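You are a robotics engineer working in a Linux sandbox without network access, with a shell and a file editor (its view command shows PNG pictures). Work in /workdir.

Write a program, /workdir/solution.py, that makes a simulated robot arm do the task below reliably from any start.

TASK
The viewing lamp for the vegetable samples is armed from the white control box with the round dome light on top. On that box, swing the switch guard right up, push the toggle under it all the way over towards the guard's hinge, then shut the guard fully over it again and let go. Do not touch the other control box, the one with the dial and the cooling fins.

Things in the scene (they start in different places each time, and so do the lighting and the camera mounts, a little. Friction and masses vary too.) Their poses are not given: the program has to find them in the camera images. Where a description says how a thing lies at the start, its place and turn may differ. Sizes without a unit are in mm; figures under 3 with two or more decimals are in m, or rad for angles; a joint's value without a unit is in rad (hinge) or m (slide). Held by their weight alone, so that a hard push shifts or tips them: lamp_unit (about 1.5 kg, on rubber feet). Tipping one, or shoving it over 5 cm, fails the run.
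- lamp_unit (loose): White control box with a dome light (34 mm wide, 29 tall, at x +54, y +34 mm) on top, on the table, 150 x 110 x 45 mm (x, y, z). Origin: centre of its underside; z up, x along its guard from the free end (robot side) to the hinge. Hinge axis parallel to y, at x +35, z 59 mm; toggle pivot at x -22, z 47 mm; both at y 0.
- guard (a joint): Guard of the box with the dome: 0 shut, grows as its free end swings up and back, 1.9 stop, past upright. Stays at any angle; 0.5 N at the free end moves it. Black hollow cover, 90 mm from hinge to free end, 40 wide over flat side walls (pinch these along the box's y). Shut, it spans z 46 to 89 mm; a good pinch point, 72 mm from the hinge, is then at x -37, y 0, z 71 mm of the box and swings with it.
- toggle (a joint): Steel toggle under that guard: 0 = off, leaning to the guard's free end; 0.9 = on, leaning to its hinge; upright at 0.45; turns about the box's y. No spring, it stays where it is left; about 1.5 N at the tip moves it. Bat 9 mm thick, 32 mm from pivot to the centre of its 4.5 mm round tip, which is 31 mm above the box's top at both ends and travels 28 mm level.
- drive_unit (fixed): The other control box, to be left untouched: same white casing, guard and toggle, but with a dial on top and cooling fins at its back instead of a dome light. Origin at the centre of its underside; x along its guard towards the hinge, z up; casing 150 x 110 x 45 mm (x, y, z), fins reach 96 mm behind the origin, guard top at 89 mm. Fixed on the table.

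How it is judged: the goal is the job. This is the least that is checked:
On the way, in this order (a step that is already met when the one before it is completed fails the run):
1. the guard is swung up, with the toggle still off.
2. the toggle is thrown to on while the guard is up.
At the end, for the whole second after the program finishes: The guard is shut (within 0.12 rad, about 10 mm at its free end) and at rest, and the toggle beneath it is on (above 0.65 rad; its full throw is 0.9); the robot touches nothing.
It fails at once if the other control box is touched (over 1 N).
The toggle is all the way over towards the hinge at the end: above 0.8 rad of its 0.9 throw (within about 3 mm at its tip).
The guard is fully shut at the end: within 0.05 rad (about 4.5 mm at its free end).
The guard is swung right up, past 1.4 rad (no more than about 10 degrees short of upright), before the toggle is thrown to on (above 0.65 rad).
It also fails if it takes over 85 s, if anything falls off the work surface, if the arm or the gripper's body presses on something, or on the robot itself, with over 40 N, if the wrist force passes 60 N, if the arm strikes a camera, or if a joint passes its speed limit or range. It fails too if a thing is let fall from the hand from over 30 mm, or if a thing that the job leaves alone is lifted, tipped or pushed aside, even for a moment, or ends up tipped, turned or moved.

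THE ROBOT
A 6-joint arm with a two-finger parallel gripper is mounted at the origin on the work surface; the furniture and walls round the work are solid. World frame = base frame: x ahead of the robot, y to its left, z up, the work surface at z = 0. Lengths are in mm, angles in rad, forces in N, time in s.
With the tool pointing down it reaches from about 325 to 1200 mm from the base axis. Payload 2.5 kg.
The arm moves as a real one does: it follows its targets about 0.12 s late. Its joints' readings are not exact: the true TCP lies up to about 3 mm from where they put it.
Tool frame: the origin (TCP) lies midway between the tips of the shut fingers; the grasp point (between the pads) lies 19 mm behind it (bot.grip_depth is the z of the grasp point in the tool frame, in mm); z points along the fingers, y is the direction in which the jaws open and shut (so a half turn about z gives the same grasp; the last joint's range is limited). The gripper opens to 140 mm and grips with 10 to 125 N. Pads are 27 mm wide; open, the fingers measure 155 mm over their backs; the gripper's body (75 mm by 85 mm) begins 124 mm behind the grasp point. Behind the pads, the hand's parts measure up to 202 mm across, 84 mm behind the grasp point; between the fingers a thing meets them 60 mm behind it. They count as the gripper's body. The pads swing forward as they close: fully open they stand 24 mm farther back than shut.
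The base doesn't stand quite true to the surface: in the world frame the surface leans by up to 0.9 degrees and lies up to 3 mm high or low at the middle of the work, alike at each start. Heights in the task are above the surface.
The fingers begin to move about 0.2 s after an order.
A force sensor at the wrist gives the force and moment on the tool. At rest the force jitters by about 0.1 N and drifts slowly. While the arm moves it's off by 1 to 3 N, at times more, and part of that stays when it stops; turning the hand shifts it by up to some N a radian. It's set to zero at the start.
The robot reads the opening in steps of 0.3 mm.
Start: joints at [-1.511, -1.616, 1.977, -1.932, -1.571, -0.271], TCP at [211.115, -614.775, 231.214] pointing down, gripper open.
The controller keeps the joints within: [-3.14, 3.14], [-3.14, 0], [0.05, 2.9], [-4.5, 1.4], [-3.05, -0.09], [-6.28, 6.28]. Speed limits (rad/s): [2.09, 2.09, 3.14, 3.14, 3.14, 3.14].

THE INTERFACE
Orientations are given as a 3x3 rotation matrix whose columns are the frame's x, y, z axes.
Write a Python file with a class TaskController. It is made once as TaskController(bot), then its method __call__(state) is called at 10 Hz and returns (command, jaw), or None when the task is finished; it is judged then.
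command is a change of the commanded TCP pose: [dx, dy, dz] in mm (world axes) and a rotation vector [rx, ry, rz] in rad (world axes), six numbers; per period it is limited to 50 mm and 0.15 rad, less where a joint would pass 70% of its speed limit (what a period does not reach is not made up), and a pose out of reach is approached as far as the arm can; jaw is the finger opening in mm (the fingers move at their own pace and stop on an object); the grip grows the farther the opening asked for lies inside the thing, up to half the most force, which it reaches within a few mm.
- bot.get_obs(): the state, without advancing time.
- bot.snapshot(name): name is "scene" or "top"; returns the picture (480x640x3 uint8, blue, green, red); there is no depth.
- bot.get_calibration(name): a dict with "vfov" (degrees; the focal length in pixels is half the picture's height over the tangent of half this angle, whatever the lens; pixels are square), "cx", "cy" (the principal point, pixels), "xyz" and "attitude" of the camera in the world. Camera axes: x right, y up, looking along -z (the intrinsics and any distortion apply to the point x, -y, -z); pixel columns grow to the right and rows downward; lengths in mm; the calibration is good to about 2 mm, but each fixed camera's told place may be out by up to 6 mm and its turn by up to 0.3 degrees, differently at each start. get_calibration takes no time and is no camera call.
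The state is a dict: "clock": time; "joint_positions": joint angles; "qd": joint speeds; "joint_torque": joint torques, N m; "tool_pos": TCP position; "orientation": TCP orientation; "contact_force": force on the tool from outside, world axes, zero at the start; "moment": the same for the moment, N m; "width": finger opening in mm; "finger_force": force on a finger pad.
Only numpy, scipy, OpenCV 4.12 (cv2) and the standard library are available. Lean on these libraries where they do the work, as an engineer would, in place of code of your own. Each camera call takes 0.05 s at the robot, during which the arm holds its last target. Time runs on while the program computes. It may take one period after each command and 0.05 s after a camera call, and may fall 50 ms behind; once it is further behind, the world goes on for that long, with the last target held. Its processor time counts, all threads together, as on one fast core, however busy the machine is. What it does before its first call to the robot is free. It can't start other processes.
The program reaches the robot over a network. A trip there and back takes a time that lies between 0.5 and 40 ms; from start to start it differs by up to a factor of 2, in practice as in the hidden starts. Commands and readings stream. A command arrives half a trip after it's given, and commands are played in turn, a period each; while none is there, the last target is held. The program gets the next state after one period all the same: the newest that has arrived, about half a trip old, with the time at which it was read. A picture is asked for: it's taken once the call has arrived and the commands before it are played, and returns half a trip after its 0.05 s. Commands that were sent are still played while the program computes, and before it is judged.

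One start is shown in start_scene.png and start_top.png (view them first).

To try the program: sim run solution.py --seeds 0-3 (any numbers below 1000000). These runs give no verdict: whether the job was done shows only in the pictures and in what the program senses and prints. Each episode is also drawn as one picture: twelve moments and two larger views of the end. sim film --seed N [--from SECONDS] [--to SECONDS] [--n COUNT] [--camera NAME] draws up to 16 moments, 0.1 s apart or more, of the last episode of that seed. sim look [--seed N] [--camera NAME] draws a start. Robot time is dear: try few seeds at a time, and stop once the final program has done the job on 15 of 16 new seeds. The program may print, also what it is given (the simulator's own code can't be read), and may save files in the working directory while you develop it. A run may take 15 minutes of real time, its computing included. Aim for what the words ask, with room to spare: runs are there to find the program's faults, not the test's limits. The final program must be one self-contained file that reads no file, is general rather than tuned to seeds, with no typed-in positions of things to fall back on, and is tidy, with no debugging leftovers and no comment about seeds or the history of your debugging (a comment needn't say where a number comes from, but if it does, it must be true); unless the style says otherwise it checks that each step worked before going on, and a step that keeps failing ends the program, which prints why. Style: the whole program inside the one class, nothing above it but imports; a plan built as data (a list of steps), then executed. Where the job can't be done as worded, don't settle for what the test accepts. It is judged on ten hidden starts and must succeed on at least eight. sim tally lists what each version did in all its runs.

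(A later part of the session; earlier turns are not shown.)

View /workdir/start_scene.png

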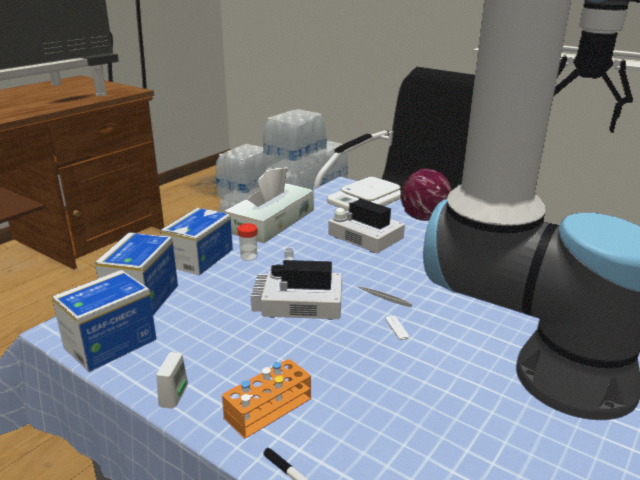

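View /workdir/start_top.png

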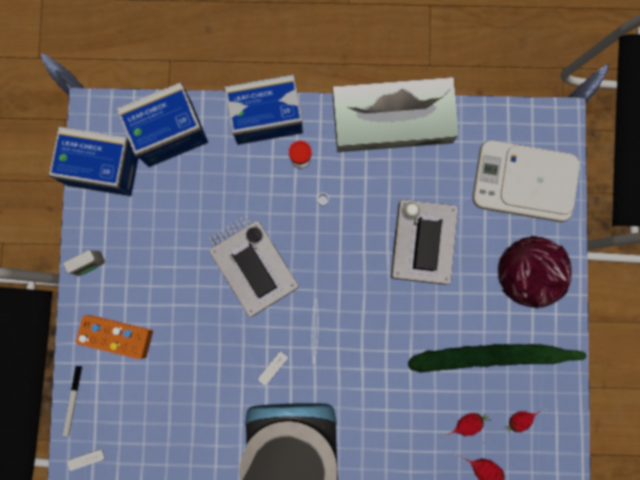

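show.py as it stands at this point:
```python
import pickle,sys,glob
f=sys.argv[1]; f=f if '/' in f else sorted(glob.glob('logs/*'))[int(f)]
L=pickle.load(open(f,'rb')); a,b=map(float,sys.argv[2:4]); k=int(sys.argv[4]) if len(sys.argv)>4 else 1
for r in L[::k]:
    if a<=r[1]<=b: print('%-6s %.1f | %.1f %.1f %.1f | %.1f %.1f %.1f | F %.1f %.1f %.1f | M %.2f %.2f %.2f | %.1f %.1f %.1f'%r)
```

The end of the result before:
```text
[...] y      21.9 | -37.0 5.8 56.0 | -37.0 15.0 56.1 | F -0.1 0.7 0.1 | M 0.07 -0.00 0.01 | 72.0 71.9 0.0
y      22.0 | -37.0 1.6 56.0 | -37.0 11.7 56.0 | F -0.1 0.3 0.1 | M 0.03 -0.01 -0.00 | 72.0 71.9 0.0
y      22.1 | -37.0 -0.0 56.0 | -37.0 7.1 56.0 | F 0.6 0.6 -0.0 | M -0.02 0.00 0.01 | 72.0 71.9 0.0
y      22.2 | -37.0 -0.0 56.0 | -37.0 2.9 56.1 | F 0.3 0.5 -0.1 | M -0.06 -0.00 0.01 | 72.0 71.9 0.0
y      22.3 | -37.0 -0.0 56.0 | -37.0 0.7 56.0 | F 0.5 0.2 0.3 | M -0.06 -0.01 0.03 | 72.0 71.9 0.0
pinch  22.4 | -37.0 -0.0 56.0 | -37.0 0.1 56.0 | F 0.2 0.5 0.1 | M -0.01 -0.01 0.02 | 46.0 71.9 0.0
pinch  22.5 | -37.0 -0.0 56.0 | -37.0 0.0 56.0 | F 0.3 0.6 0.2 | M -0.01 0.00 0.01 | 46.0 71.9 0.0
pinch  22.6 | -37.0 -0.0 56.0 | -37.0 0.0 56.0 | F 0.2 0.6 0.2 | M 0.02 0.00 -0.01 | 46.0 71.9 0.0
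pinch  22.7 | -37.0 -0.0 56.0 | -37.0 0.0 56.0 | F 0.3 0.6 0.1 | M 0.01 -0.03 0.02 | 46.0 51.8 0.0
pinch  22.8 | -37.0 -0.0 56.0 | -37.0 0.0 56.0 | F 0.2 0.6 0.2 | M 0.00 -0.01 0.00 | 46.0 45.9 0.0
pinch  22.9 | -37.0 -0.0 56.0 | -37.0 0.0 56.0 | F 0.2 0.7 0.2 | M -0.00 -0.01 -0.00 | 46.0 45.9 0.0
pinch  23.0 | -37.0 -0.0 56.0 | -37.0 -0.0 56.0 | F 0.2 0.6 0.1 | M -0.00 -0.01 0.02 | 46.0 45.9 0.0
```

```bash
cd /workdir; python3 show.py -1 23 49 | cut -c1-110
```

View /workdir/pics/film_25_1.png

```text
pinch  23.1 | -37.0 -0.0 56.0 | -37.0 0.0 56.0 | F 0.3 0.7 0.1 | M -0.01 -0.01 0.03 | 46.0 45.9 0.0
pinch  23.2 | -37.0 -0.0 56.0 | -37.0 -0.0 56.0 | F 0.2 0.6 0.1 | M -0.00 0.00 0.01 | 45.0 45.9 0.0
pinch  23.3 | -37.0 -0.0 56.0 | -37.0 -0.0 56.0 | F 0.1 0.8 0.2 | M -0.00 -0.02 -0.00 | 45.0 45.9 0.0
pinch  23.4 | -37.0 -0.0 56.0 | -37.0 -0.0 56.0 | F 0.3 0.7 0.2 | M -0.00 0.00 -0.01 | 45.0 45.9 0.0
pinch  23.5 | -37.0 -0.0 56.0 | -37.0 -0.0 56.0 | F 0.2 0.6 0.2 | M -0.01 -0.00 0.01 | 44.5 44.9 0.0
pinch  23.6 | -37.0 -0.0 56.0 | -37.0 0.0 56.0 | F 0.2 0.7 0.1 | M -0.00 -0.01 0.01 | 44.5 44.9 0.0
pinch  23.7 | -37.0 -0.0 56.0 | -37.0 -0.0 56.0 | F 0.2 0.7 0.1 | M 0.01 0.00 0.01 | 44.5 44.9 0.0
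pinch  23.8 | -37.0 -0.0 56.0 | -37.0 0.0 56.0 | F 0.2 0.8 0.2 | M 0.00 -0.01 0.01 | 44.0 44.6 0.0
pinch  23.9 | -37.0 -0.0 56.0 | -37.0 0.0 56.0 | F 0.2 0.7 0.2 | M 0.00 -0.02 0.01 | 44.0 44.6 0.0
pinch  24.0 | -37.0 -0.0 56.0 | -37.0 0.0 56.0 | F 0.2 0.7 0.1 | M -0.00 -0.00 0.00 | 44.0 44.6 0.0
pinch  24.1 | -37.0 -0.0 56.0 | -37.0 0.0 56.0 | F 0.3 0.7 0.1 | M 0.01 -0.01 0.01 | 43.5 44.1 0.0
pinch  24.2 | -37.0 -0.0 56.0 | -37.0 -0.0 56.0 | F 0.2 0.7 0.1 | M -0.00 -0.00 0.01 | 43.5 44.1 0.0
pinch  24.3 | -37.0 -0.0 56.0 | -37.0 0.0 56.0 | F 0.2 0.7 0.2 | M -0.01 0.00 0.01 | 43.5 44.1 0.0
pinch  24.4 | -37.0 -0.0 56.0 | -37.0 -0.0 56.0 | F 0.3 0.7 0.1 | M -0.01 -0.02 0.01 | 43.0 43.6 0.0
pinch  24.5 | -37.0 -0.0 56.0 | -37.0 -0.0 56.0 | F 0.3 0.7 0.1 | M -0.00 -0.01 0.01 | 43.0 43.6 0.0
pinch  24.6 | -37.0 -0.0 56.0 | -37.0 0.0 56.0 | F 0.3 0.7 0.1 | M -0.01 -0.01 0.01 | 43.0 43.6 0.0
pinch  24.7 | -37.0 -0.0 56.0 | -37.0 -0.0 56.0 | F 0.3 0.7 0.2 | M 0.00 -0.00 0.02 | 42.5 43.1 0.0
pinch  24.8 | -37.0 -0.0 56.0 | -37.0 0.0 56.0 | F 0.3 0.8 0.1 | M -0.01 -0.02 0.02 | 42.5 43.1 0.0
pinch  24.9 | -37.0 -0.0 56.0 | -37.0 0.0 56.0 | F 0.3 0.6 0.2 | M -0.01 -0.01 -0.00 | 42.5 43.1 0.0
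pinch  25.0 | -37.0 -0.0 56.0 | -37.0 0.0 56.0 | F 0.3 0.7 0.1 | M 0.00 -0.02 0.01 | 42.0 42.6 0.0
pinch  25.1 | -37.0 -0.0 56.0 | -37.0 -0.0 56.0 | F 0.4 0.7 0.2 | M -0.01 -0.01 0.01 | 42.0 42.6 0.0
pinch  25.2 | -37.0 -0.0 56.0 | -37.0 0.0 56.0 | F 0.2 0.7 0.1 | M 0.01 -0.01 0.02 | 42.0 42.6 0.0
pinch  25.3 | -37.0 -0.0 56.0 | -37.0 -0.0 56.0 | F 0.4 0.6 0.1 | M -0.01 -0.00 0.01 | 41.5 42.1 0.0
pinch  25.4 | -37.0 -0.0 56.0 | -37.0 0.0 56.0 | F 0.3 0.6 0.1 | M 0.01 -0.02 0.01 | 41.5 42.1 0.0
pinch  25.5 | -37.0 -0.0 56.0 | -37.0 0.0 56.0 | F 0.3 0.6 0.0 | M 0.00 -0.00 0.03 | 41.5 42.1 0.0
pinch  25.6 | -37.0 -0.0 56.0 | -37.0 0.0 56.0 | F 0.3 0.7 0.2 | M -0.00 0.00 0.00 | 41.0 41.6 0.0
pinch  25.7 | -37.0 -0.0 56.0 | -37.0 -0.0 56.0 | F 0.3 0.6 0.1 | M 0.00 -0.00 0.01 | 41.0 41.6 0.0
pinch  25.8 | -37.0 -0.0 56.0 | -37.0 -0.0 56.0 | F 0.3 0.7 0.2 | M -0.01 -0.01 0.01 | 41.0 41.6 0.0
pinch  25.9 | -37.0 -0.0 56.0 | -37.0 -0.0 56.0 | F 0.3 0.5 0.1 | M -0.07 0.01 0.02 | 40.5 41.1 0.1
pinch  26.0 | -37.0 -0.0 56.0 | -37.0 -0.0 56.0 | F 0.2 0.5 0.1 | M -0.06 0.00 0.01 | 40.5 41.1 0.1
pinch  26.1 | -37.0 -0.0 56.0 | -37.0 -0.0 56.0 | F 0.2 0.5 0.2 | M -0.07 0.01 0.01 | 40.5 41.1 0.1
pinch  26.2 | -37.0 -0.0 56.0 | -37.0 -0.1 56.1 | F 0.0 -0.7 -0.3 | M -0.49 0.04 -0.01 | 40.0 40.5 0.7
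pinch  26.3 | -37.0 -0.0 56.0 | -37.0 -0.1 56.1 | F -0.0 -0.6 -0.2 | M -0.48 0.05 -0.02 | 40.0 40.5 0.7
pinch  26.4 | -37.0 -0.0 56.0 | -37.0 -0.1 56.1 | F -0.0 -0.6 -0.2 | M -0.49 0.07 -0.00 | 40.0 40.5 0.7
pinch  26.5 | -37.0 -0.0 56.0 | -37.0 -0.2 56.1 | F -0.2 -0.6 0.3 | M -0.53 0.17 -0.06 | 39.5 40.3 4.9
pinch  26.6 | -37.0 -0.0 56.0 | -37.0 -0.2 56.1 | F -0.3 -0.6 0.2 | M -0.53 0.16 -0.09 | 39.5 40.3 4.9
pinch  26.7 | -37.0 -0.0 56.0 | -37.0 -0.2 56.1 | F -0.3 -0.6 0.3 | M -0.51 0.16 -0.09 | 39.5 40.3 4.9
pinch  26.8 | -37.0 -0.0 56.0 | -37.0 -0.2 56.1 | F -0.5 -0.3 0.5 | M -0.54 0.25 -0.14 | 39.5 39.8 10.3
pinch  26.9 | -37.0 -0.0 56.0 | -37.0 -0.2 56.1 | F -0.5 -0.5 0.5 | M -0.55 0.22 -0.14 | 39.5 39.8 10.3
pinch  27.0 | -37.0 -0.0 56.0 | -37.0 -0.2 56.1 | F -0.5 -0.4 0.6 | M -0.55 0.23 -0.12 | 39.5 39.8 10.3
pinch  27.1 | -37.0 -0.0 56.0 | -37.0 -0.2 56.1 | F -0.5 -0.5 0.5 | M -0.53 0.23 -0.13 | 39.5 39.8 10.3
pinch  27.2 | -37.0 -0.0 56.0 | -37.0 -0.2 56.1 | F -0.6 -0.4 0.5 | M -0.53 0.23 -0.14 | 39.5 39.8 10.3
swing  27.3 | -37.0 -0.0 56.1 | -37.0 -0.2 56.1 | F -0.6 -0.5 0.5 | M -0.52 0.23 -0.13 | 39.5 39.8 10.3
swing  27.4 | -36.9 0.0 56.5 | -37.0 -0.2 56.1 | F -0.3 -0.5 0.1 | M -0.59 0.16 -0.14 | 39.5 39.8 10.3
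swing  27.5 | -36.8 -0.0 57.1 | -37.0 -0.1 56.2 | F 0.2 -0.9 -1.1 | M -0.68 -0.01 -0.16 | 39.5 39.8 10.3
swing  27.6 | -36.7 0.0 57.9 | -36.9 -0.1 56.5 | F 1.2 -1.2 -2.7 | M -0.74 -0.26 -0.22 | 39.5 39.8 10.3
swing  27.7 | -36.4 -0.0 59.0 | -36.9 -0.0 56.9 | F 1.9 -1.9 -4.7 | M -0.80 -0.31 -0.35 | 39.5 39.8 10.1
swing  27.8 | -36.2 -0.0 60.3 | -36.8 0.0 57.6 | F 2.1 -1.8 -5.0 | M -0.84 -0.44 -0.32 | 39.5 39.8 9.7
swing  27.9 | -35.8 -0.0 61.8 | -36.6 0.0 58.6 | F 2.3 -1.8 -5.0 | M -0.87 -0.43 -0.33 | 39.5 39.8 9.5
swing  28.0 | -35.3 0.0 63.5 | -36.3 0.0 59.9 | F 2.6 -1.7 -5.3 | M -0.82 -0.50 -0.31 | 39.5 39.8 9.4
swing  28.1 | -34.8 0.0 65.4 | -36.0 0.0 61.3 | F 2.7 -1.5 -5.1 | M -0.81 -0.54 -0.30 | 39.5 39.8 9.3
swing  28.2 | -34.1 -0.0 67.5 | -35.5 0.0 63.0 | F 2.3 -1.2 -5.1 | M -0.77 -0.56 -0.28 | 39.5 39.8 9.3
swing  28.3 | -33.3 -0.0 69.7 | -35.0 0.1 64.8 | F 2.6 -1.8 -5.1 | M -0.75 -0.54 -0.27 | 39.5 39.8 9.2
swing  28.4 | -32.4 0.0 72.1 | -34.3 0.1 66.9 | F 2.5 -1.7 -5.3 | M -0.72 -0.56 -0.28 | 39.5 39.8 9.2
swing  28.5 | -31.2 0.0 74.6 | -33.6 0.1 69.0 | F 2.7 -1.2 -5.2 | M -0.69 -0.53 -0.26 | 39.5 39.8 9.1
swing  28.6 | -30.0 -0.0 77.3 | -32.7 0.1 71.4 | F 2.5 -1.4 -5.3 | M -0.67 -0.52 -0.26 | 39.5 39.8 9.1
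swing  28.7 | -28.5 -0.0 80.0 | -31.6 0.1 73.8 | F 2.1 -0.7 -5.6 | M -0.65 -0.44 -0.26 | 39.5 39.8 9.1
swing  28.8 | -26.9 0.0 82.8 | -30.4 0.1 76.4 | F 2.8 -0.6 -5.3 | M -0.63 -0.47 -0.28 | 39.5 39.8 9.1
swing  28.9 | -25.0 0.0 85.6 | -29.0 0.2 79.1 | F 2.2 -1.0 -5.1 | M -0.57 -0.37 -0.25 | 39.5 39.8 9.1
swing  29.0 | -23.0 -0.0 88.4 | -27.4 0.2 81.8 | F 1.7 -0.5 -5.8 | M -0.53 -0.32 -0.25 | 39.5 39.8 9.1
swing  29.1 | -20.7 0.0 91.1 | -25.6 0.2 84.6 | F 1.7 -0.8 -6.2 | M -0.48 -0.25 -0.27 | 39.5 39.8 9.1
swing  29.2 | -18.3 -0.0 93.9 | -23.7 0.2 87.3 | F 0.9 0.0 -5.9 | M -0.44 -0.20 -0.26 | 39.5 39.8 9.1
swing  29.3 | -15.7 0.0 96.6 | -21.5 0.3 90.1 | F 0.5 -0.1 -5.9 | M -0.38 -0.04 -0.26 | 39.5 39.8 9.1
swing  29.4 | -12.9 0.0 99.1 | -19.2 0.3 92.8 | F 0.3 0.6 -5.6 | M -0.28 0.12 -0.24 | 39.5 39.8 9.1
swing  29.5 | -9.9 -0.0 101.6 | -16.6 0.3 95.5 | F -0.1 0.4 -5.7 | M -0.23 0.19 -0.25 | 39.5 39.8 9.0
swing  29.6 | -6.8 0.0 103.9 | -13.9 0.3 98.0 | F 0.5 0.4 -5.9 | M -0.18 0.32 -0.26 | 39.5 39.8 9.0
swing  29.7 | -3.5 0.0 106.0 | -11.0 0.3 100.5 | F -0.3 1.0 -5.8 | M -0.08 0.44 -0.27 | 39.5 39.8 9.0
swing  29.8 | -0.1 0.0 108.0 | -7.9 0.4 102.8 | F -1.6 1.3 -5.2 | M 0.02 0.60 -0.24 | 39.5 39.8 9.0
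swing  29.9 | 3.3 0.0 109.8 | -4.7 0.4 105.0 | F -1.2 1.4 -4.6 | M 0.13 0.77 -0.24 | 39.5 39.8 9.0
swing  30.0 | 6.8 -0.0 111.3 | -1.4 0.4 106.9 | F -1.5 2.0 -4.3 | M 0.24 0.91 -0.25 | 39.5 39.8 9.0
swing  30.1 | 10.4 -0.0 112.7 | 2.0 0.4 108.8 | F -2.0 2.1 -3.6 | M 0.35 1.04 -0.24 | 39.5 39.8 9.0
swing  30.2 | 13.9 -0.0 113.9 | 5.5 0.4 110.4 | F -3.0 2.8 -3.1 | M 0.46 1.16 -0.24 | 39.5 39.8 9.0
swing  30.3 | 17.5 -0.0 114.9 | 9.0 0.4 111.8 | F -2.8 2.8 -2.1 | M 0.59 1.25 -0.23 | 39.5 39.8 9.0
swing  30.4 | 20.9 -0.0 115.6 | 12.5 0.4 113.1 | F -3.0 3.2 -1.5 | M 0.65 1.32 -0.23 | 39.5 39.8 9.1
swing  30.5 | 24.4 0.0 116.2 | 16.1 0.4 114.1 | F -2.9 3.2 -1.2 | M 0.73 1.35 -0.23 | 39.5 39.8 9.1
swing  30.6 | 27.7 0.0 116.6 | 19.6 0.4 114.9 | F -3.0 3.4 -0.4 | M 0.86 1.41 -0.23 | 39.5 39.8 9.1
swing  30.7 | 30.9 0.0 116.9 | 23.1 0.4 115.6 | F -3.4 4.1 0.4 | M 0.99 1.44 -0.22 | 39.5 39.8 9.1
swing  30.8 | 34.0 -0.0 117.0 | 26.4 0.4 116.2 | F -4.4 4.0 1.9 | M 1.14 1.47 -0.22 | 39.5 39.8 9.1
swing  30.9 | 36.9 0.0 117.0 | 29.7 0.4 116.5 | F -3.7 4.6 2.2 | M 1.20 1.46 -0.22 | 39.5 39.8 9.1
swing  31.0 | 39.7 0.0 116.8 | 32.8 0.4 116.6 | F -3.2 4.1 2.2 | M 1.26 1.42 -0.23 | 39.5 39.8 9.1
swing  31.1 | 42.2 0.0 116.6 | 35.9 0.3 116.7 | F -2.8 4.7 2.6 | M 1.32 1.39 -0.22 | 39.5 39.8 9.0
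swing  31.2 | 44.6 -0.0 116.4 | 38.7 0.3 116.7 | F -3.1 5.2 3.3 | M 1.37 1.33 -0.22 | 39.5 39.8 9.0
swing  31.3 | 46.8 0.0 116.0 | 41.3 0.3 116.5 | F -2.7 5.1 4.0 | M 1.41 1.26 -0.21 | 39.5 39.8 8.9
swing  31.4 | 48.7 0.0 115.7 | 43.8 0.3 116.3 | F -3.1 5.2 4.5 | M 1.45 1.21 -0.20 | 39.5 39.8 8.9
swing  31.5 | 50.5 0.0 115.3 | 46.0 0.3 116.0 | F -2.6 5.6 4.6 | M 1.49 1.14 -0.21 | 39.5 39.8 8.9
swing  31.6 | 52.0 -0.0 115.0 | 48.1 0.3 115.7 | F -2.4 5.4 4.5 | M 1.53 1.11 -0.22 | 39.5 39.8 8.8
swing  31.7 | 53.3 0.0 114.7 | 49.9 0.3 115.4 | F -2.4 5.4 5.1 | M 1.61 1.08 -0.22 | 39.5 39.8 8.9
swing  31.8 | 54.3 -0.0 114.4 | 51.5 0.3 115.1 | F -2.2 5.7 6.0 | M 1.70 1.04 -0.24 | 39.5 39.8 8.9
swing  31.9 | 55.1 -0.0 114.2 | 52.9 0.3 114.8 | F -2.2 5.9 6.2 | M 1.78 1.01 -0.23 | 39.5 39.8 8.9
swing  32.0 | 55.7 -0.0 114.0 | 54.0 0.3 114.5 | F -2.0 6.2 5.9 | M 1.77 0.95 -0.25 | 39.5 39.8 8.9
swing  32.1 | 56.1 -0.0 113.9 | 54.9 0.3 114.3 | F -1.9 6.1 6.0 | M 1.77 0.91 -0.23 | 39.5 39.8 8.9
swing  32.2 | 56.2 0.0 113.9 | 55.5 0.2 114.1 | F -2.0 6.0 6.5 | M 1.78 0.90 -0.23 | 39.5 39.8 8.8
swing  32.3 | 56.2 0.0 113.9 | 56.0 0.2 114.0 | F -1.9 6.1 6.4 | M 1.79 0.89 -0.24 | 39.5 39.8 8.8
swing  32.4 | 56.2 0.0 113.9 | 56.2 0.2 114.0 | F -1.7 6.2 6.6 | M 1.81 0.84 -0.23 | 39.5 39.8 8.8
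swing  32.5 | 56.2 0.0 113.9 | 56.2 0.2 114.0 | F -1.8 6.2 6.8 | M 1.83 0.85 -0.23 | 39.5 39.8 8.8
swing  32.6 | 56.2 0.0 113.9 | 56.2 0.2 114.0 | F -1.9 6.3 6.9 | M 1.82 0.86 -0.23 | 39.5 39.8 8.9
swing  32.7 | 56.2 0.0 113.9 | 56.2 0.2 114.0 | F -1.9 6.2 6.8 | M 1.83 0.87 -0.24 | 39.5 39.8 8.9
swing  32.8 | 56.2 0.0 113.9 | 56.2 0.2 114.0 | F -1.9 6.2 6.8 | M 1.84 0.86 -0.24 | 60.0 39.8 8.9
swing  32.9 | 56.2 0.0 113.9 | 56.2 0.2 114.0 | F -1.9 6.2 6.9 | M 1.86 0.86 -0.23 | 60.0 39.8 8.9
swing  33.0 | 56.2 0.0 113.9 | 56.2 0.2 114.0 | F -1.8 6.2 6.9 | M 1.84 0.86 -0.23 | 60.0 39.8 8.9
swing  33.1 | 56.2 0.0 113.9 | 56.2 0.0 113.9 | F -0.1 0.4 0.4 | M -0.02 -0.02 -0.00 | 60.0 58.7 0.0
swing  33.2 | 56.2 0.0 113.9 | 56.2 0.0 113.9 | F 0.0 0.4 0.3 | M 0.01 -0.01 0.01 | 60.0 59.9 0.0
swing  33.3 | 56.2 0.0 113.9 | 56.2 0.0 113.9 | F 0.0 0.4 0.2 | M -0.01 -0.01 0.01 | 60.0 59.9 0.0
swing  33.4 | 56.2 0.0 113.9 | 56.2 -0.0 113.9 | F -0.1 0.5 0.3 | M 0.00 -0.01 0.02 | 60.0 59.9 0.0
swing  33.5 | 56.2 0.0 113.9 | 56.2 0.0 113.9 | F -0.1 0.4 0.2 | M -0.01 -0.01 0.02 | 60.0 59.9 0.0
toggle 33.6 | 55.4 -0.0 113.9 | 56.2 0.0 113.9 | F -0.1 0.5 0.3 | M 0.01 -0.03 -0.00 | 60.0 59.9 0.0
toggle 33.7 | 53.0 0.0 113.9 | 56.1 -0.1 113.9 | F 0.1 0.5 0.4 | M 0.00 -0.04 -0.00 | 60.0 59.9 0.0
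toggle 33.8 | 49.1 -0.0 113.9 | 55.3 -0.0 113.9 | F 0.5 0.5 0.1 | M -0.01 -0.04 0.01 | 60.0 59.9 0.0
toggle 33.9 | 43.7 -0.0 113.9 | 53.3 -0.0 113.9 | F 0.3 0.2 0.4 | M 0.00 -0.05 -0.00 | 60.0 59.9 0.0
toggle 34.0 | 37.1 -0.0 113.9 | 49.7 -0.0 113.9 | F 0.7 -0.0 -0.2 | M -0.01 -0.04 0.01 | 60.0 59.9 0.0
toggle 34.1 | 29.4 -0.0 113.9 | 44.7 -0.0 113.9 | F 0.3 0.5 -0.3 | M -0.00 -0.05 0.01 | 60.0 59.9 0.0
toggle 34.2 | 20.8 -0.0 113.9 | 38.4 -0.0 113.9 | F -0.0 0.1 -0.5 | M 0.00 -0.04 -0.00 | 60.0 59.9 0.0
toggle 34.3 | 11.6 0.0 113.9 | 31.0 -0.1 113.9 | F -0.3 0.1 0.2 | M 0.01 -0.05 -0.00 | 60.0 59.9 0.0
toggle 34.4 | 2.0 -0.0 113.9 | 22.7 -0.0 113.9 | F 0.0 -0.3 -0.5 | M -0.01 -0.04 0.01 | 60.0 59.9 0.0
toggle 34.5 | -7.8 -0.0 113.9 | 13.6 0.0 113.8 | F 0.5 0.7 0.1 | M 0.00 -0.01 -0.00 | 60.0 59.9 0.0
toggle 34.6 | -17.4 -0.0 113.9 | 4.2 -0.0 113.9 | F 0.1 -0.0 0.6 | M -0.01 -0.03 -0.00 | 60.0 59.9 0.0
toggle 34.7 | -26.6 0.0 113.9 | -5.5 -0.1 113.9 | F 0.6 -0.3 0.5 | M -0.01 0.00 0.01 | 60.0 59.9 0.0
toggle 34.8 | -35.2 -0.0 113.9 | -15.1 -0.1 113.9 | F -0.4 -0.2 0.2 | M -0.00 0.01 0.02 | 60.0 59.9 0.0
toggle 34.9 | -42.9 0.0 113.9 | -24.4 -0.1 113.9 | F 0.5 -0.9 -1.0 | M 0.01 0.02 0.02 | 60.0 59.9 0.0
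toggle 35.0 | -49.5 0.0 113.9 | -33.1 -0.0 113.9 | F -0.0 -0.0 0.7 | M -0.00 0.00 0.02 | 60.0 59.9 0.0
toggle 35.1 | -54.9 0.0 113.9 | -40.9 -0.0 113.9 | F 0.7 -0.3 0.0 | M -0.02 0.01 0.01 | 60.0 59.9 0.0
toggle 35.2 | -58.8 -0.0 113.9 | -47.8 -0.0 113.9 | F 0.0 -0.2 -0.4 | M 0.01 0.01 -0.01 | 60.0 59.9 0.0
toggle 35.3 | -61.2 0.0 113.9 | -53.4 -0.0 113.9 | F 0.0 0.2 -0.1 | M -0.00 0.04 0.01 | 60.0 59.9 0.0
toggle 35.4 | -62.0 -0.0 113.9 | -57.6 0.0 113.9 | F 0.5 1.0 -0.0 | M 0.01 0.04 0.01 | 60.0 59.9 0.0
toggle 35.5 | -62.0 -0.0 113.9 | -60.3 0.0 113.9 | F 0.4 0.3 0.7 | M 0.00 0.03 0.00 | 60.0 59.9 0.0
toggle 35.6 | -62.0 -0.0 113.9 | -61.6 -0.0 113.9 | F 0.0 0.4 0.2 | M -0.01 0.03 0.00 | 60.0 59.9 0.0
toggle 35.7 | -62.0 -0.0 113.9 | -61.9 -0.0 113.9 | F 0.3 0.4 0.3 | M -0.01 -0.03 0.01 | 0.0 59.9 0.0
toggle 35.8 | -62.0 -0.0 113.9 | -62.0 0.0 113.8 | F 0.3 0.3 0.3 | M 0.00 -0.03 0.02 | 0.0 59.9 0.0
toggle 35.9 | -62.0 -0.0 113.9 | -62.0 0.0 113.9 | F 0.4 0.5 0.2 | M 0.00 -0.01 0.02 | 0.0 59.9 0.0
toggle 36.0 | -62.0 -0.0 113.9 | -62.0 0.0 113.9 | F 0.2 0.5 0.2 | M 0.02 -0.02 0.01 | 0.0 39.8 0.0
toggle 36.1 | -62.0 -0.0 113.9 | -62.0 0.0 113.9 | F 0.3 0.4 0.2 | M 0.01 -0.00 0.01 | 0.0 14.8 0.0
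toggle 36.2 | -62.0 -0.0 113.9 | -62.0 -0.0 113.9 | F 0.3 0.5 0.3 | M 0.01 -0.01 0.02 | 0.0 0.0 0.0
toggle 36.3 | -62.0 -0.0 113.9 | -62.0 0.0 113.8 | F 0.3 0.4 0.2 | M -0.01 -0.03 0.02 | 0.0 0.0 0.0
toggle 36.4 | -62.0 -0.0 113.9 | -62.0 -0.0 113.9 | F 0.2 0.5 0.3 | M 0.00 -0.03 0.01 | 0.0 0.0 0.0
toggle 36.5 | -62.0 -0.0 112.5 | -62.0 0.0 113.9 | F 0.3 0.5 0.1 | M -0.02 -0.01 0.01 | 0.0 0.0 0.0
toggle 36.6 | -62.0 -0.0 108.6 | -62.0 -0.0 113.7 | F 0.1 0.4 0.5 | M 0.01 -0.01 -0.00 | 0.0 0.0 0.0
toggle 36.7 | -62.0 -0.0 102.6 | -61.9 -0.1 112.5 | F 0.3 0.2 1.1 | M -0.00 0.00 -0.01 | 0.0 0.0 0.0
toggle 36.8 | -62.0 -0.0 95.3 | -61.9 -0.1 109.2 | F 0.5 0.4 0.2 | M -0.01 -0.01 0.00 | 0.0 0.0 0.0
toggle 36.9 | -62.0 -0.0 87.5 | -61.9 -0.1 103.8 | F -0.3 -0.2 0.3 | M -0.02 0.00 0.01 | 0.0 0.0 0.0
toggle 37.0 | -62.0 -0.0 80.2 | -61.9 -0.1 97.0 | F -0.4 0.7 0.8 | M -0.00 -0.02 0.02 | 0.0 0.0 0.0
toggle 37.1 | -62.0 -0.0 74.2 | -62.0 -0.1 89.4 | F -0.0 0.5 0.5 | M 0.01 -0.02 0.01 | 0.0 0.0 0.0
toggle 37.2 | -62.0 -0.0 70.4 | -62.0 -0.0 82.1 | F 0.1 0.8 -0.1 | M 0.00 -0.01 0.01 | 0.0 0.0 0.0
toggle 37.3 | -62.0 -0.0 69.0 | -62.0 0.0 75.9 | F 0.1 0.7 0.0 | M 0.01 -0.02 0.02 | 0.0 0.0 0.0
toggle 37.4 | -62.0 -0.0 69.0 | -62.1 0.1 71.7 | F 0.5 1.4 0.1 | M -0.02 -0.01 0.01 | 0.0 0.0 0.0
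toggle 37.5 | -62.0 -0.0 69.0 | -62.1 0.1 69.6 | F 0.6 0.6 0.1 | M -0.00 -0.00 0.01 | 0.0 0.0 0.0
toggle 37.6 | -62.0 -0.0 69.0 | -62.0 0.0 69.1 | F 0.3 0.5 0.4 | M -0.01 -0.01 0.00 | 0.0 0.0 0.0
toggle 37.7 | -62.0 -0.0 69.0 | -62.0 -0.0 69.0 | F 0.3 0.5 0.3 | M -0.00 -0.02 0.01 | 0.0 0.0 0.0
toggle 37.8 | -62.0 -0.0 69.0 | -62.0 -0.0 69.0 | F 0.3 0.4 0.5 | M -0.02 -0.01 0.00 | 0.0 0.0 0.0
toggle 37.9 | -61.4 -0.0 69.0 | -62.0 -0.0 69.0 | F 0.3 0.4 0.4 | M -0.00 -0.01 0.01 | 0.0 0.0 0.0
toggle 38.0 | -60.8 -0.0 69.0 | -61.9 0.0 69.0 | F 0.1 0.6 0.2 | M 0.00 0.00 0.00 | 0.0 0.0 0.0
toggle 38.1 | -60.2 -0.0 69.0 | -61.5 0.0 69.0 | F -0.0 0.5 0.1 | M 0.00 -0.03 0.00 | 0.0 0.0 0.0
toggle 38.2 | -59.6 -0.0 69.0 | -60.9 0.0 69.0 | F 0.4 0.6 0.1 | M -0.00 -0.01 0.01 | 0.0 0.0 0.0
toggle 38.3 | -59.0 -0.0 69.0 | -60.3 -0.0 69.0 | F 0.6 0.3 0.3 | M -0.01 -0.01 0.01 | 0.0 0.0 0.0
toggle 38.4 | -58.4 -0.0 69.0 | -59.7 -0.0 69.0 | F 0.4 0.3 0.4 | M 0.01 -0.02 0.00 | 0.0 0.0 0.0
toggle 38.5 | -57.8 -0.0 69.0 | -59.1 -0.0 69.0 | F 0.4 0.4 0.3 | M 0.01 -0.01 0.01 | 0.0 0.0 0.0
toggle 38.6 | -57.2 -0.0 69.0 | -58.5 0.0 69.0 | F 0.2 0.5 0.0 | M -0.01 -0.01 0.02 | 0.0 0.0 0.0
toggle 38.7 | -56.6 -0.0 69.0 | -57.9 -0.0 69.0 | F 0.2 0.6 0.2 | M -0.01 -0.02 0.01 | 0.0 0.0 0.0
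toggle 38.8 | -56.0 -0.0 69.0 | -57.4 0.0 69.0 | F 0.2 0.4 0.4 | M 0.00 -0.01 0.00 | 0.0 0.0 0.0
toggle 38.9 | -55.4 -0.0 69.0 | -56.7 0.0 69.0 | F 0.1 0.5 0.0 | M 0.01 -0.02 0.00 | 0.0 0.0 0.0
toggle 39.0 | -54.8 -0.0 69.0 | -56.1 0.0 69.0 | F 0.0 0.5 0.3 | M 0.01 -0.02 0.01 | 0.0 0.0 0.0
toggle 39.1 | -54.2 -0.0 69.0 | -55.6 0.0 69.0 | F -0.0 0.6 0.2 | M 0.02 -0.02 -0.00 | 0.0 0.0 0.0
toggle 39.2 | -53.6 -0.0 69.0 | -54.9 0.0 69.0 | F 0.2 0.7 0.5 | M -0.02 -0.01 -0.00 | 0.0 0.0 0.0
toggle 39.3 | -53.0 -0.0 69.0 | -54.3 0.0 69.0 | F -0.2 0.6 0.3 | M -0.01 -0.00 0.02 | 0.0 0.0 0.0
toggle 39.4 | -52.4 -0.0 69.0 | -53.8 0.0 69.0 | F -1.5 0.6 0.5 | M -0.03 0.52 0.01 | 0.0 0.0 0.8
toggle 39.5 | -51.8 -0.0 69.0 | -53.3 -0.0 69.0 | F -3.3 0.9 3.0 | M 0.07 1.09 -0.00 | 0.0 0.0 1.6
toggle 39.6 | -51.2 -0.0 69.0 | -52.7 -0.1 69.1 | F -4.0 1.0 4.8 | M 0.20 1.42 0.02 | 0.0 0.0 2.1
toggle 39.7 | -50.6 -0.0 69.0 | -52.0 -0.1 69.1 | F -4.1 1.0 5.2 | M 0.16 1.42 0.01 | 0.0 0.0 2.1
toggle 39.8 | -50.0 -0.0 69.0 | -51.4 -0.1 69.1 | F -3.9 0.8 4.8 | M 0.08 1.28 0.01 | 0.0 0.0 1.9
toggle 39.9 | -49.4 -0.0 69.0 | -50.8 -0.2 69.1 | F -3.5 0.3 3.9 | M 0.02 1.10 0.02 | 0.0 0.0 1.7
toggle 40.0 | -48.8 -0.0 69.0 | -50.2 -0.1 69.1 | F -3.3 0.3 3.8 | M -0.00 1.08 -0.00 | 0.0 0.0 1.6
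toggle 40.1 | -48.2 -0.0 69.0 | -49.6 -0.1 69.1 | F -3.2 0.1 3.4 | M -0.03 1.00 0.00 | 0.0 0.0 1.5
toggle 40.2 | -47.6 -0.0 69.0 | -49.0 -0.1 69.1 | F -2.7 0.5 3.1 | M -0.02 0.92 -0.01 | 0.0 0.0 1.4
toggle 40.3 | -47.0 -0.0 69.0 | -48.4 -0.1 69.1 | F -2.4 0.6 3.3 | M -0.01 0.87 0.01 | 0.0 0.0 1.3
toggle 40.4 | -46.4 -0.0 69.0 | -47.8 -0.1 69.1 | F -2.5 0.4 3.3 | M -0.03 0.81 0.02 | 0.0 0.0 1.2
toggle 40.5 | -45.8 -0.0 69.0 | -47.2 -0.1 69.1 | F -2.3 0.4 2.8 | M -0.03 0.77 -0.00 | 0.0 0.0 1.2
toggle 40.6 | -45.2 -0.0 69.0 | -46.6 -0.1 69.1 | F -2.2 0.3 2.8 | M -0.02 0.77 0.01 | 0.0 0.0 1.2
toggle 40.7 | -44.6 -0.0 69.0 | -46.0 -0.1 69.1 | F -2.1 0.2 2.7 | M -0.02 0.72 0.01 | 0.0 0.0 1.1
toggle 40.8 | -44.0 -0.0 69.0 | -45.4 -0.1 69.1 | F -2.0 0.7 2.8 | M -0.01 0.69 0.02 | 0.0 0.0 1.1
toggle 40.9 | -43.4 -0.0 69.0 | -44.8 -0.1 69.1 | F -2.0 0.7 2.6 | M -0.03 0.66 0.01 | 0.0 0.0 1.0
toggle 41.0 | -42.8 -0.0 69.0 | -44.2 -0.1 69.1 | F -1.8 0.4 2.8 | M -0.02 0.65 0.01 | 0.0 0.0 1.0
toggle 41.1 | -42.2 -0.0 69.0 | -43.6 -0.1 69.1 | F -1.6 0.4 2.5 | M -0.03 0.63 0.02 | 0.0 0.0 0.9
toggle 41.2 | -41.6 -0.0 69.0 | -43.0 -0.1 69.1 | F -1.5 0.4 2.4 | M -0.01 0.61 0.01 | 0.0 0.0 0.9
toggle 41.3 | -41.0 -0.0 69.0 | -42.4 -0.1 69.0 | F -1.5 0.6 2.7 | M -0.01 0.60 0.02 | 0.0 0.0 0.9
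toggle 41.4 | -40.4 -0.0 69.0 | -41.8 -0.1 69.0 | F -1.8 0.4 2.6 | M -0.01 0.55 0.01 | 0.0 0.0 0.9
toggle 41.5 | -39.8 -0.0 69.0 | -41.2 -0.1 69.1 | F -1.8 0.3 2.5 | M -0.01 0.56 0.02 | 0.0 0.0 0.9
toggle 41.6 | -39.2 -0.0 69.0 | -40.6 -0.1 69.1 | F -1.9 0.3 2.5 | M -0.02 0.62 0.00 | 0.0 0.0 0.9
toggle 41.7 | -38.6 -0.0 69.0 | -40.0 -0.1 69.1 | F -2.3 0.7 2.7 | M 0.03 0.69 0.02 | 0.0 0.0 1.1
toggle 41.8 | -38.0 -0.0 69.0 | -39.4 -0.1 69.1 | F -2.2 0.7 3.0 | M 0.06 0.71 0.00 | 0.0 0.0 1.1
toggle 41.9 | -37.4 -0.0 69.0 | -38.8 -0.1 69.1 | F -2.1 0.3 3.3 | M 0.07 0.71 0.02 | 0.0 0.0 1.2
toggle 42.0 | -36.8 -0.0 69.0 | -38.2 -0.1 69.1 | F -2.0 0.7 3.2 | M 0.09 0.71 0.01 | 0.0 0.0 1.2
toggle 42.1 | -36.2 -0.0 69.0 | -37.6 -0.1 69.1 | F -2.2 0.6 3.4 | M 0.11 0.68 -0.01 | 0.0 0.0 1.2
toggle 42.2 | -35.6 -0.0 69.0 | -37.0 -0.1 69.1 | F -1.9 0.7 3.5 | M 0.11 0.66 0.03 | 0.0 0.0 1.2
toggle 42.3 | -35.0 -0.0 69.0 | -36.3 -0.1 69.1 | F -1.6 0.6 3.7 | M 0.11 0.63 0.02 | 0.0 0.0 1.2
toggle 42.4 | -34.4 -0.0 69.0 | -35.7 -0.1 69.1 | F -1.8 0.9 3.4 | M 0.11 0.61 0.02 | 0.0 0.0 1.2
toggle 42.5 | -33.8 -0.0 69.0 | -35.1 -0.1 69.1 | F -1.6 0.6 3.2 | M 0.11 0.59 0.02 | 0.0 0.0 1.2
toggle 42.6 | -33.2 -0.0 69.0 | -34.5 -0.1 69.1 | F -1.7 1.0 3.0 | M 0.11 0.55 0.02 | 0.0 0.0 1.1
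toggle 42.7 | -32.6 -0.0 69.0 | -34.0 -0.1 69.1 | F -1.6 0.7 2.8 | M 0.07 0.54 0.01 | 0.0 0.0 1.1
toggle 42.8 | -32.0 -0.0 69.0 | -33.4 -0.1 69.1 | F -1.5 0.3 2.3 | M 0.07 0.52 0.02 | 0.0 0.0 1.1
toggle 42.9 | -31.4 -0.0 69.0 | -32.8 -0.1 69.1 | F -1.6 0.5 1.9 | M 0.04 0.53 0.01 | 0.0 0.0 1.0
toggle 43.0 | -30.8 -0.0 69.0 | -32.2 -0.0 69.0 | F -1.5 0.3 1.7 | M 0.03 0.53 0.01 | 0.0 0.0 1.0
toggle 43.1 | -30.2 -0.0 69.0 | -31.6 -0.0 69.0 | F -1.6 0.2 1.4 | M 0.01 0.54 0.01 | 0.0 0.0 1.0
toggle 43.2 | -29.6 -0.0 69.0 | -31.0 -0.0 69.0 | F -1.6 0.5 1.2 | M -0.01 0.56 -0.00 | 0.0 0.0 0.9
toggle 43.3 | -29.0 -0.0 69.0 | -30.4 0.0 69.0 | F -1.8 0.4 0.7 | M -0.05 0.58 0.02 | 0.0 0.0 0.9
toggle 43.4 | -28.4 -0.0 69.0 | -29.9 0.0 68.9 | F -1.9 0.2 0.5 | M -0.07 0.62 0.01 | 0.0 0.0 0.8
toggle 43.5 | -27.8 -0.0 69.0 | -29.3 0.0 68.9 | F -2.8 0.1 0.2 | M -0.15 1.05 0.01 | 0.0 0.0 1.3
toggle 43.6 | -27.8 -0.0 69.0 | -29.0 0.1 68.8 | F -6.1 -0.4 0.9 | M -0.29 2.19 0.00 | 0.0 0.0 2.9
toggle 43.7 | -27.8 -0.0 69.0 | -28.7 0.1 68.7 | F -9.1 -0.8 2.1 | M -0.36 3.28 0.00 | 0.0 0.0 4.5
toggle 43.8 | -27.8 -0.0 69.0 | -28.6 0.1 68.6 | F -9.9 -0.6 2.4 | M -0.38 3.57 -0.01 | 0.0 0.0 5.0
toggle 43.9 | -27.8 -0.0 69.0 | -28.6 0.1 68.6 | F -10.0 -0.7 2.4 | M -0.39 3.62 -0.00 | 0.0 0.0 5.1
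toggle 44.0 | -27.8 -0.0 69.0 | -28.6 0.1 68.6 | F -10.0 -0.7 2.4 | M -0.38 3.62 0.01 | 0.0 0.0 5.1
toggle 44.1 | -29.5 -0.0 69.0 | -28.6 0.1 68.6 | F -10.1 -0.7 2.5 | M -0.37 3.65 0.00 | 0.0 0.0 5.1
toggle 44.2 | -34.2 -0.0 69.0 | -28.8 0.0 68.7 | F -8.0 -0.7 2.0 | M -0.37 2.93 -0.00 | 0.0 0.0 4.1
toggle 44.3 | -41.1 -0.0 69.0 | -29.9 0.0 68.9 | F -0.4 0.5 0.1 | M -0.04 0.09 0.02 | 0.0 0.0 0.2
toggle 44.4 | -48.7 -0.0 69.0 | -33.6 -0.0 69.0 | F 0.2 1.1 0.2 | M -0.00 -0.08 0.01 | 0.0 0.0 0.0
toggle 44.5 | -55.6 -0.0 69.0 | -39.7 -0.0 69.0 | F 0.4 0.3 -0.0 | M -0.00 -0.05 0.01 | 0.0 0.0 0.0
toggle 44.6 | -60.3 -0.0 69.0 | -46.9 -0.0 69.0 | F 0.4 -0.1 0.1 | M 0.00 -0.00 0.02 | 0.0 0.0 0.0
toggle 44.7 | -62.0 -0.0 69.0 | -53.7 -0.0 69.0 | F -0.4 0.3 -0.7 | M 0.00 0.02 0.01 | 0.0 0.0 0.0
toggle 44.8 | -62.0 -0.0 69.0 | -58.7 0.0 69.0 | F 0.4 0.3 -0.1 | M 0.02 0.07 -0.00 | 0.0 0.0 0.0
toggle 44.9 | -62.0 -0.0 69.0 | -61.2 0.0 69.0 | F 0.2 0.0 0.3 | M 0.00 0.04 0.01 | 0.0 0.0 0.0
toggle 45.0 | -62.0 -0.0 69.7 | -61.9 -0.0 69.0 | F 0.2 0.2 0.1 | M -0.00 0.00 0.01 | 0.0 0.0 0.0
toggle 45.1 | -62.0 -0.0 71.9 | -62.0 0.0 69.1 | F 0.1 0.5 0.2 | M -0.01 -0.01 0.01 | 0.0 0.0 0.0
toggle 45.2 | -62.0 -0.0 75.5 | -62.0 0.0 69.7 | F 0.3 0.6 0.1 | M 0.01 -0.01 0.01 | 0.0 0.0 0.0
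toggle 45.3 | -62.0 -0.0 80.4 | -62.1 0.1 71.6 | F 0.5 1.0 -0.1 | M 0.00 -0.01 0.02 | 0.0 0.0 0.0
toggle 45.4 | -62.0 -0.0 86.5 | -62.1 0.1 74.8 | F 0.1 0.4 0.1 | M 0.00 0.00 0.02 | 0.0 0.0 0.0
toggle 45.5 | -62.0 -0.0 93.7 | -62.0 0.0 79.4 | F 0.1 0.2 0.3 | M 0.02 -0.01 -0.01 | 0.0 0.0 0.0
toggle 45.6 | -62.0 -0.0 101.8 | -62.0 0.0 85.2 | F 0.5 -0.4 0.1 | M -0.00 -0.02 0.00 | 0.0 0.0 0.0
toggle 45.7 | -62.0 -0.0 110.6 | -62.0 0.0 92.1 | F 0.1 0.0 -0.5 | M -0.01 -0.02 0.01 | 0.0 0.0 0.0
toggle 45.8 | -62.0 -0.0 119.9 | -62.0 -0.0 99.9 | F 0.6 0.3 -0.0 | M 0.01 0.01 0.01 | 0.0 0.0 0.0
toggle 45.9 | -62.0 -0.0 129.6 | -62.0 -0.0 108.5 | F 0.0 -0.1 -0.4 | M -0.00 -0.03 -0.00 | 0.0 0.0 0.0
toggle 46.0 | -62.0 -0.0 139.4 | -62.0 -0.0 117.7 | F 0.8 -0.8 0.0 | M -0.00 -0.04 0.01 | 0.0 0.0 0.0
toggle 46.1 | -62.0 -0.0 149.1 | -62.0 -0.0 127.3 | F 0.7 1.1 -0.1 | M 0.00 -0.02 0.01 | 0.0 0.0 0.0
toggle 46.2 | -62.0 -0.0 158.4 | -62.0 -0.1 137.0 | F 0.1 0.6 -0.6 | M -0.00 0.00 0.01 | 0.0 0.0 0.0
toggle 46.3 | -62.0 -0.0 167.3 | -62.0 -0.1 146.7 | F 0.4 0.4 -0.4 | M 0.01 -0.01 0.02 | 0.0 0.0 0.0
toggle 46.4 | -62.0 -0.0 175.3 | -61.9 -0.1 156.1 | F -0.4 1.2 -0.2 | M 0.01 -0.01 0.01 | 0.0 0.0 0.0
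toggle 46.5 | -62.0 -0.0 182.5 | -61.9 -0.1 165.0 | F -0.4 1.4 1.6 | M -0.01 -0.01 0.01 | 0.0 0.0 0.0
toggle 46.6 | -62.0 -0.0 188.6 | -61.9 -0.1 173.3 | F -0.8 0.5 0.2 | M -0.00 0.00 0.01 | 0.0 0.0 0.0
toggle 46.7 | -62.0 -0.0 193.5 | -61.9 -0.1 180.6 | F 0.0 0.5 -0.1 | M 0.00 -0.00 0.01 | 0.0 0.0 0.0
toggle 46.8 | -62.0 -0.0 197.1 | -61.9 -0.1 187.0 | F 0.2 -0.5 0.0 | M -0.00 -0.01 0.00 | 0.0 0.0 0.0
toggle 46.9 | -62.0 -0.0 199.3 | -62.0 -0.1 192.2 | F 0.0 0.8 0.4 | M 0.01 -0.01 0.01 | 0.0 0.0 0.0
toggle 47.0 | -62.0 -0.0 200.0 | -61.9 -0.1 196.0 | F -0.2 0.6 0.7 | M -0.01 -0.02 0.00 | 0.0 0.0 0.0
toggle 47.1 | -62.0 -0.0 200.0 | -61.9 -0.1 198.5 | F 0.3 0.7 0.5 | M -0.01 -0.01 0.01 | 0.0 0.0 0.0
toggle 47.2 | -62.0 -0.0 200.0 | -62.0 -0.0 199.7 | F 0.1 0.3 0.2 | M 0.01 -0.01 -0.01 | 0.0 0.0 0.0
toggle 47.3 | -62.0 -0.0 200.0 | -62.0 -0.0 200.0 | F 0.1 0.5 0.1 | M 0.01 -0.01 0.00 | 0.0 0.0 0.0
```

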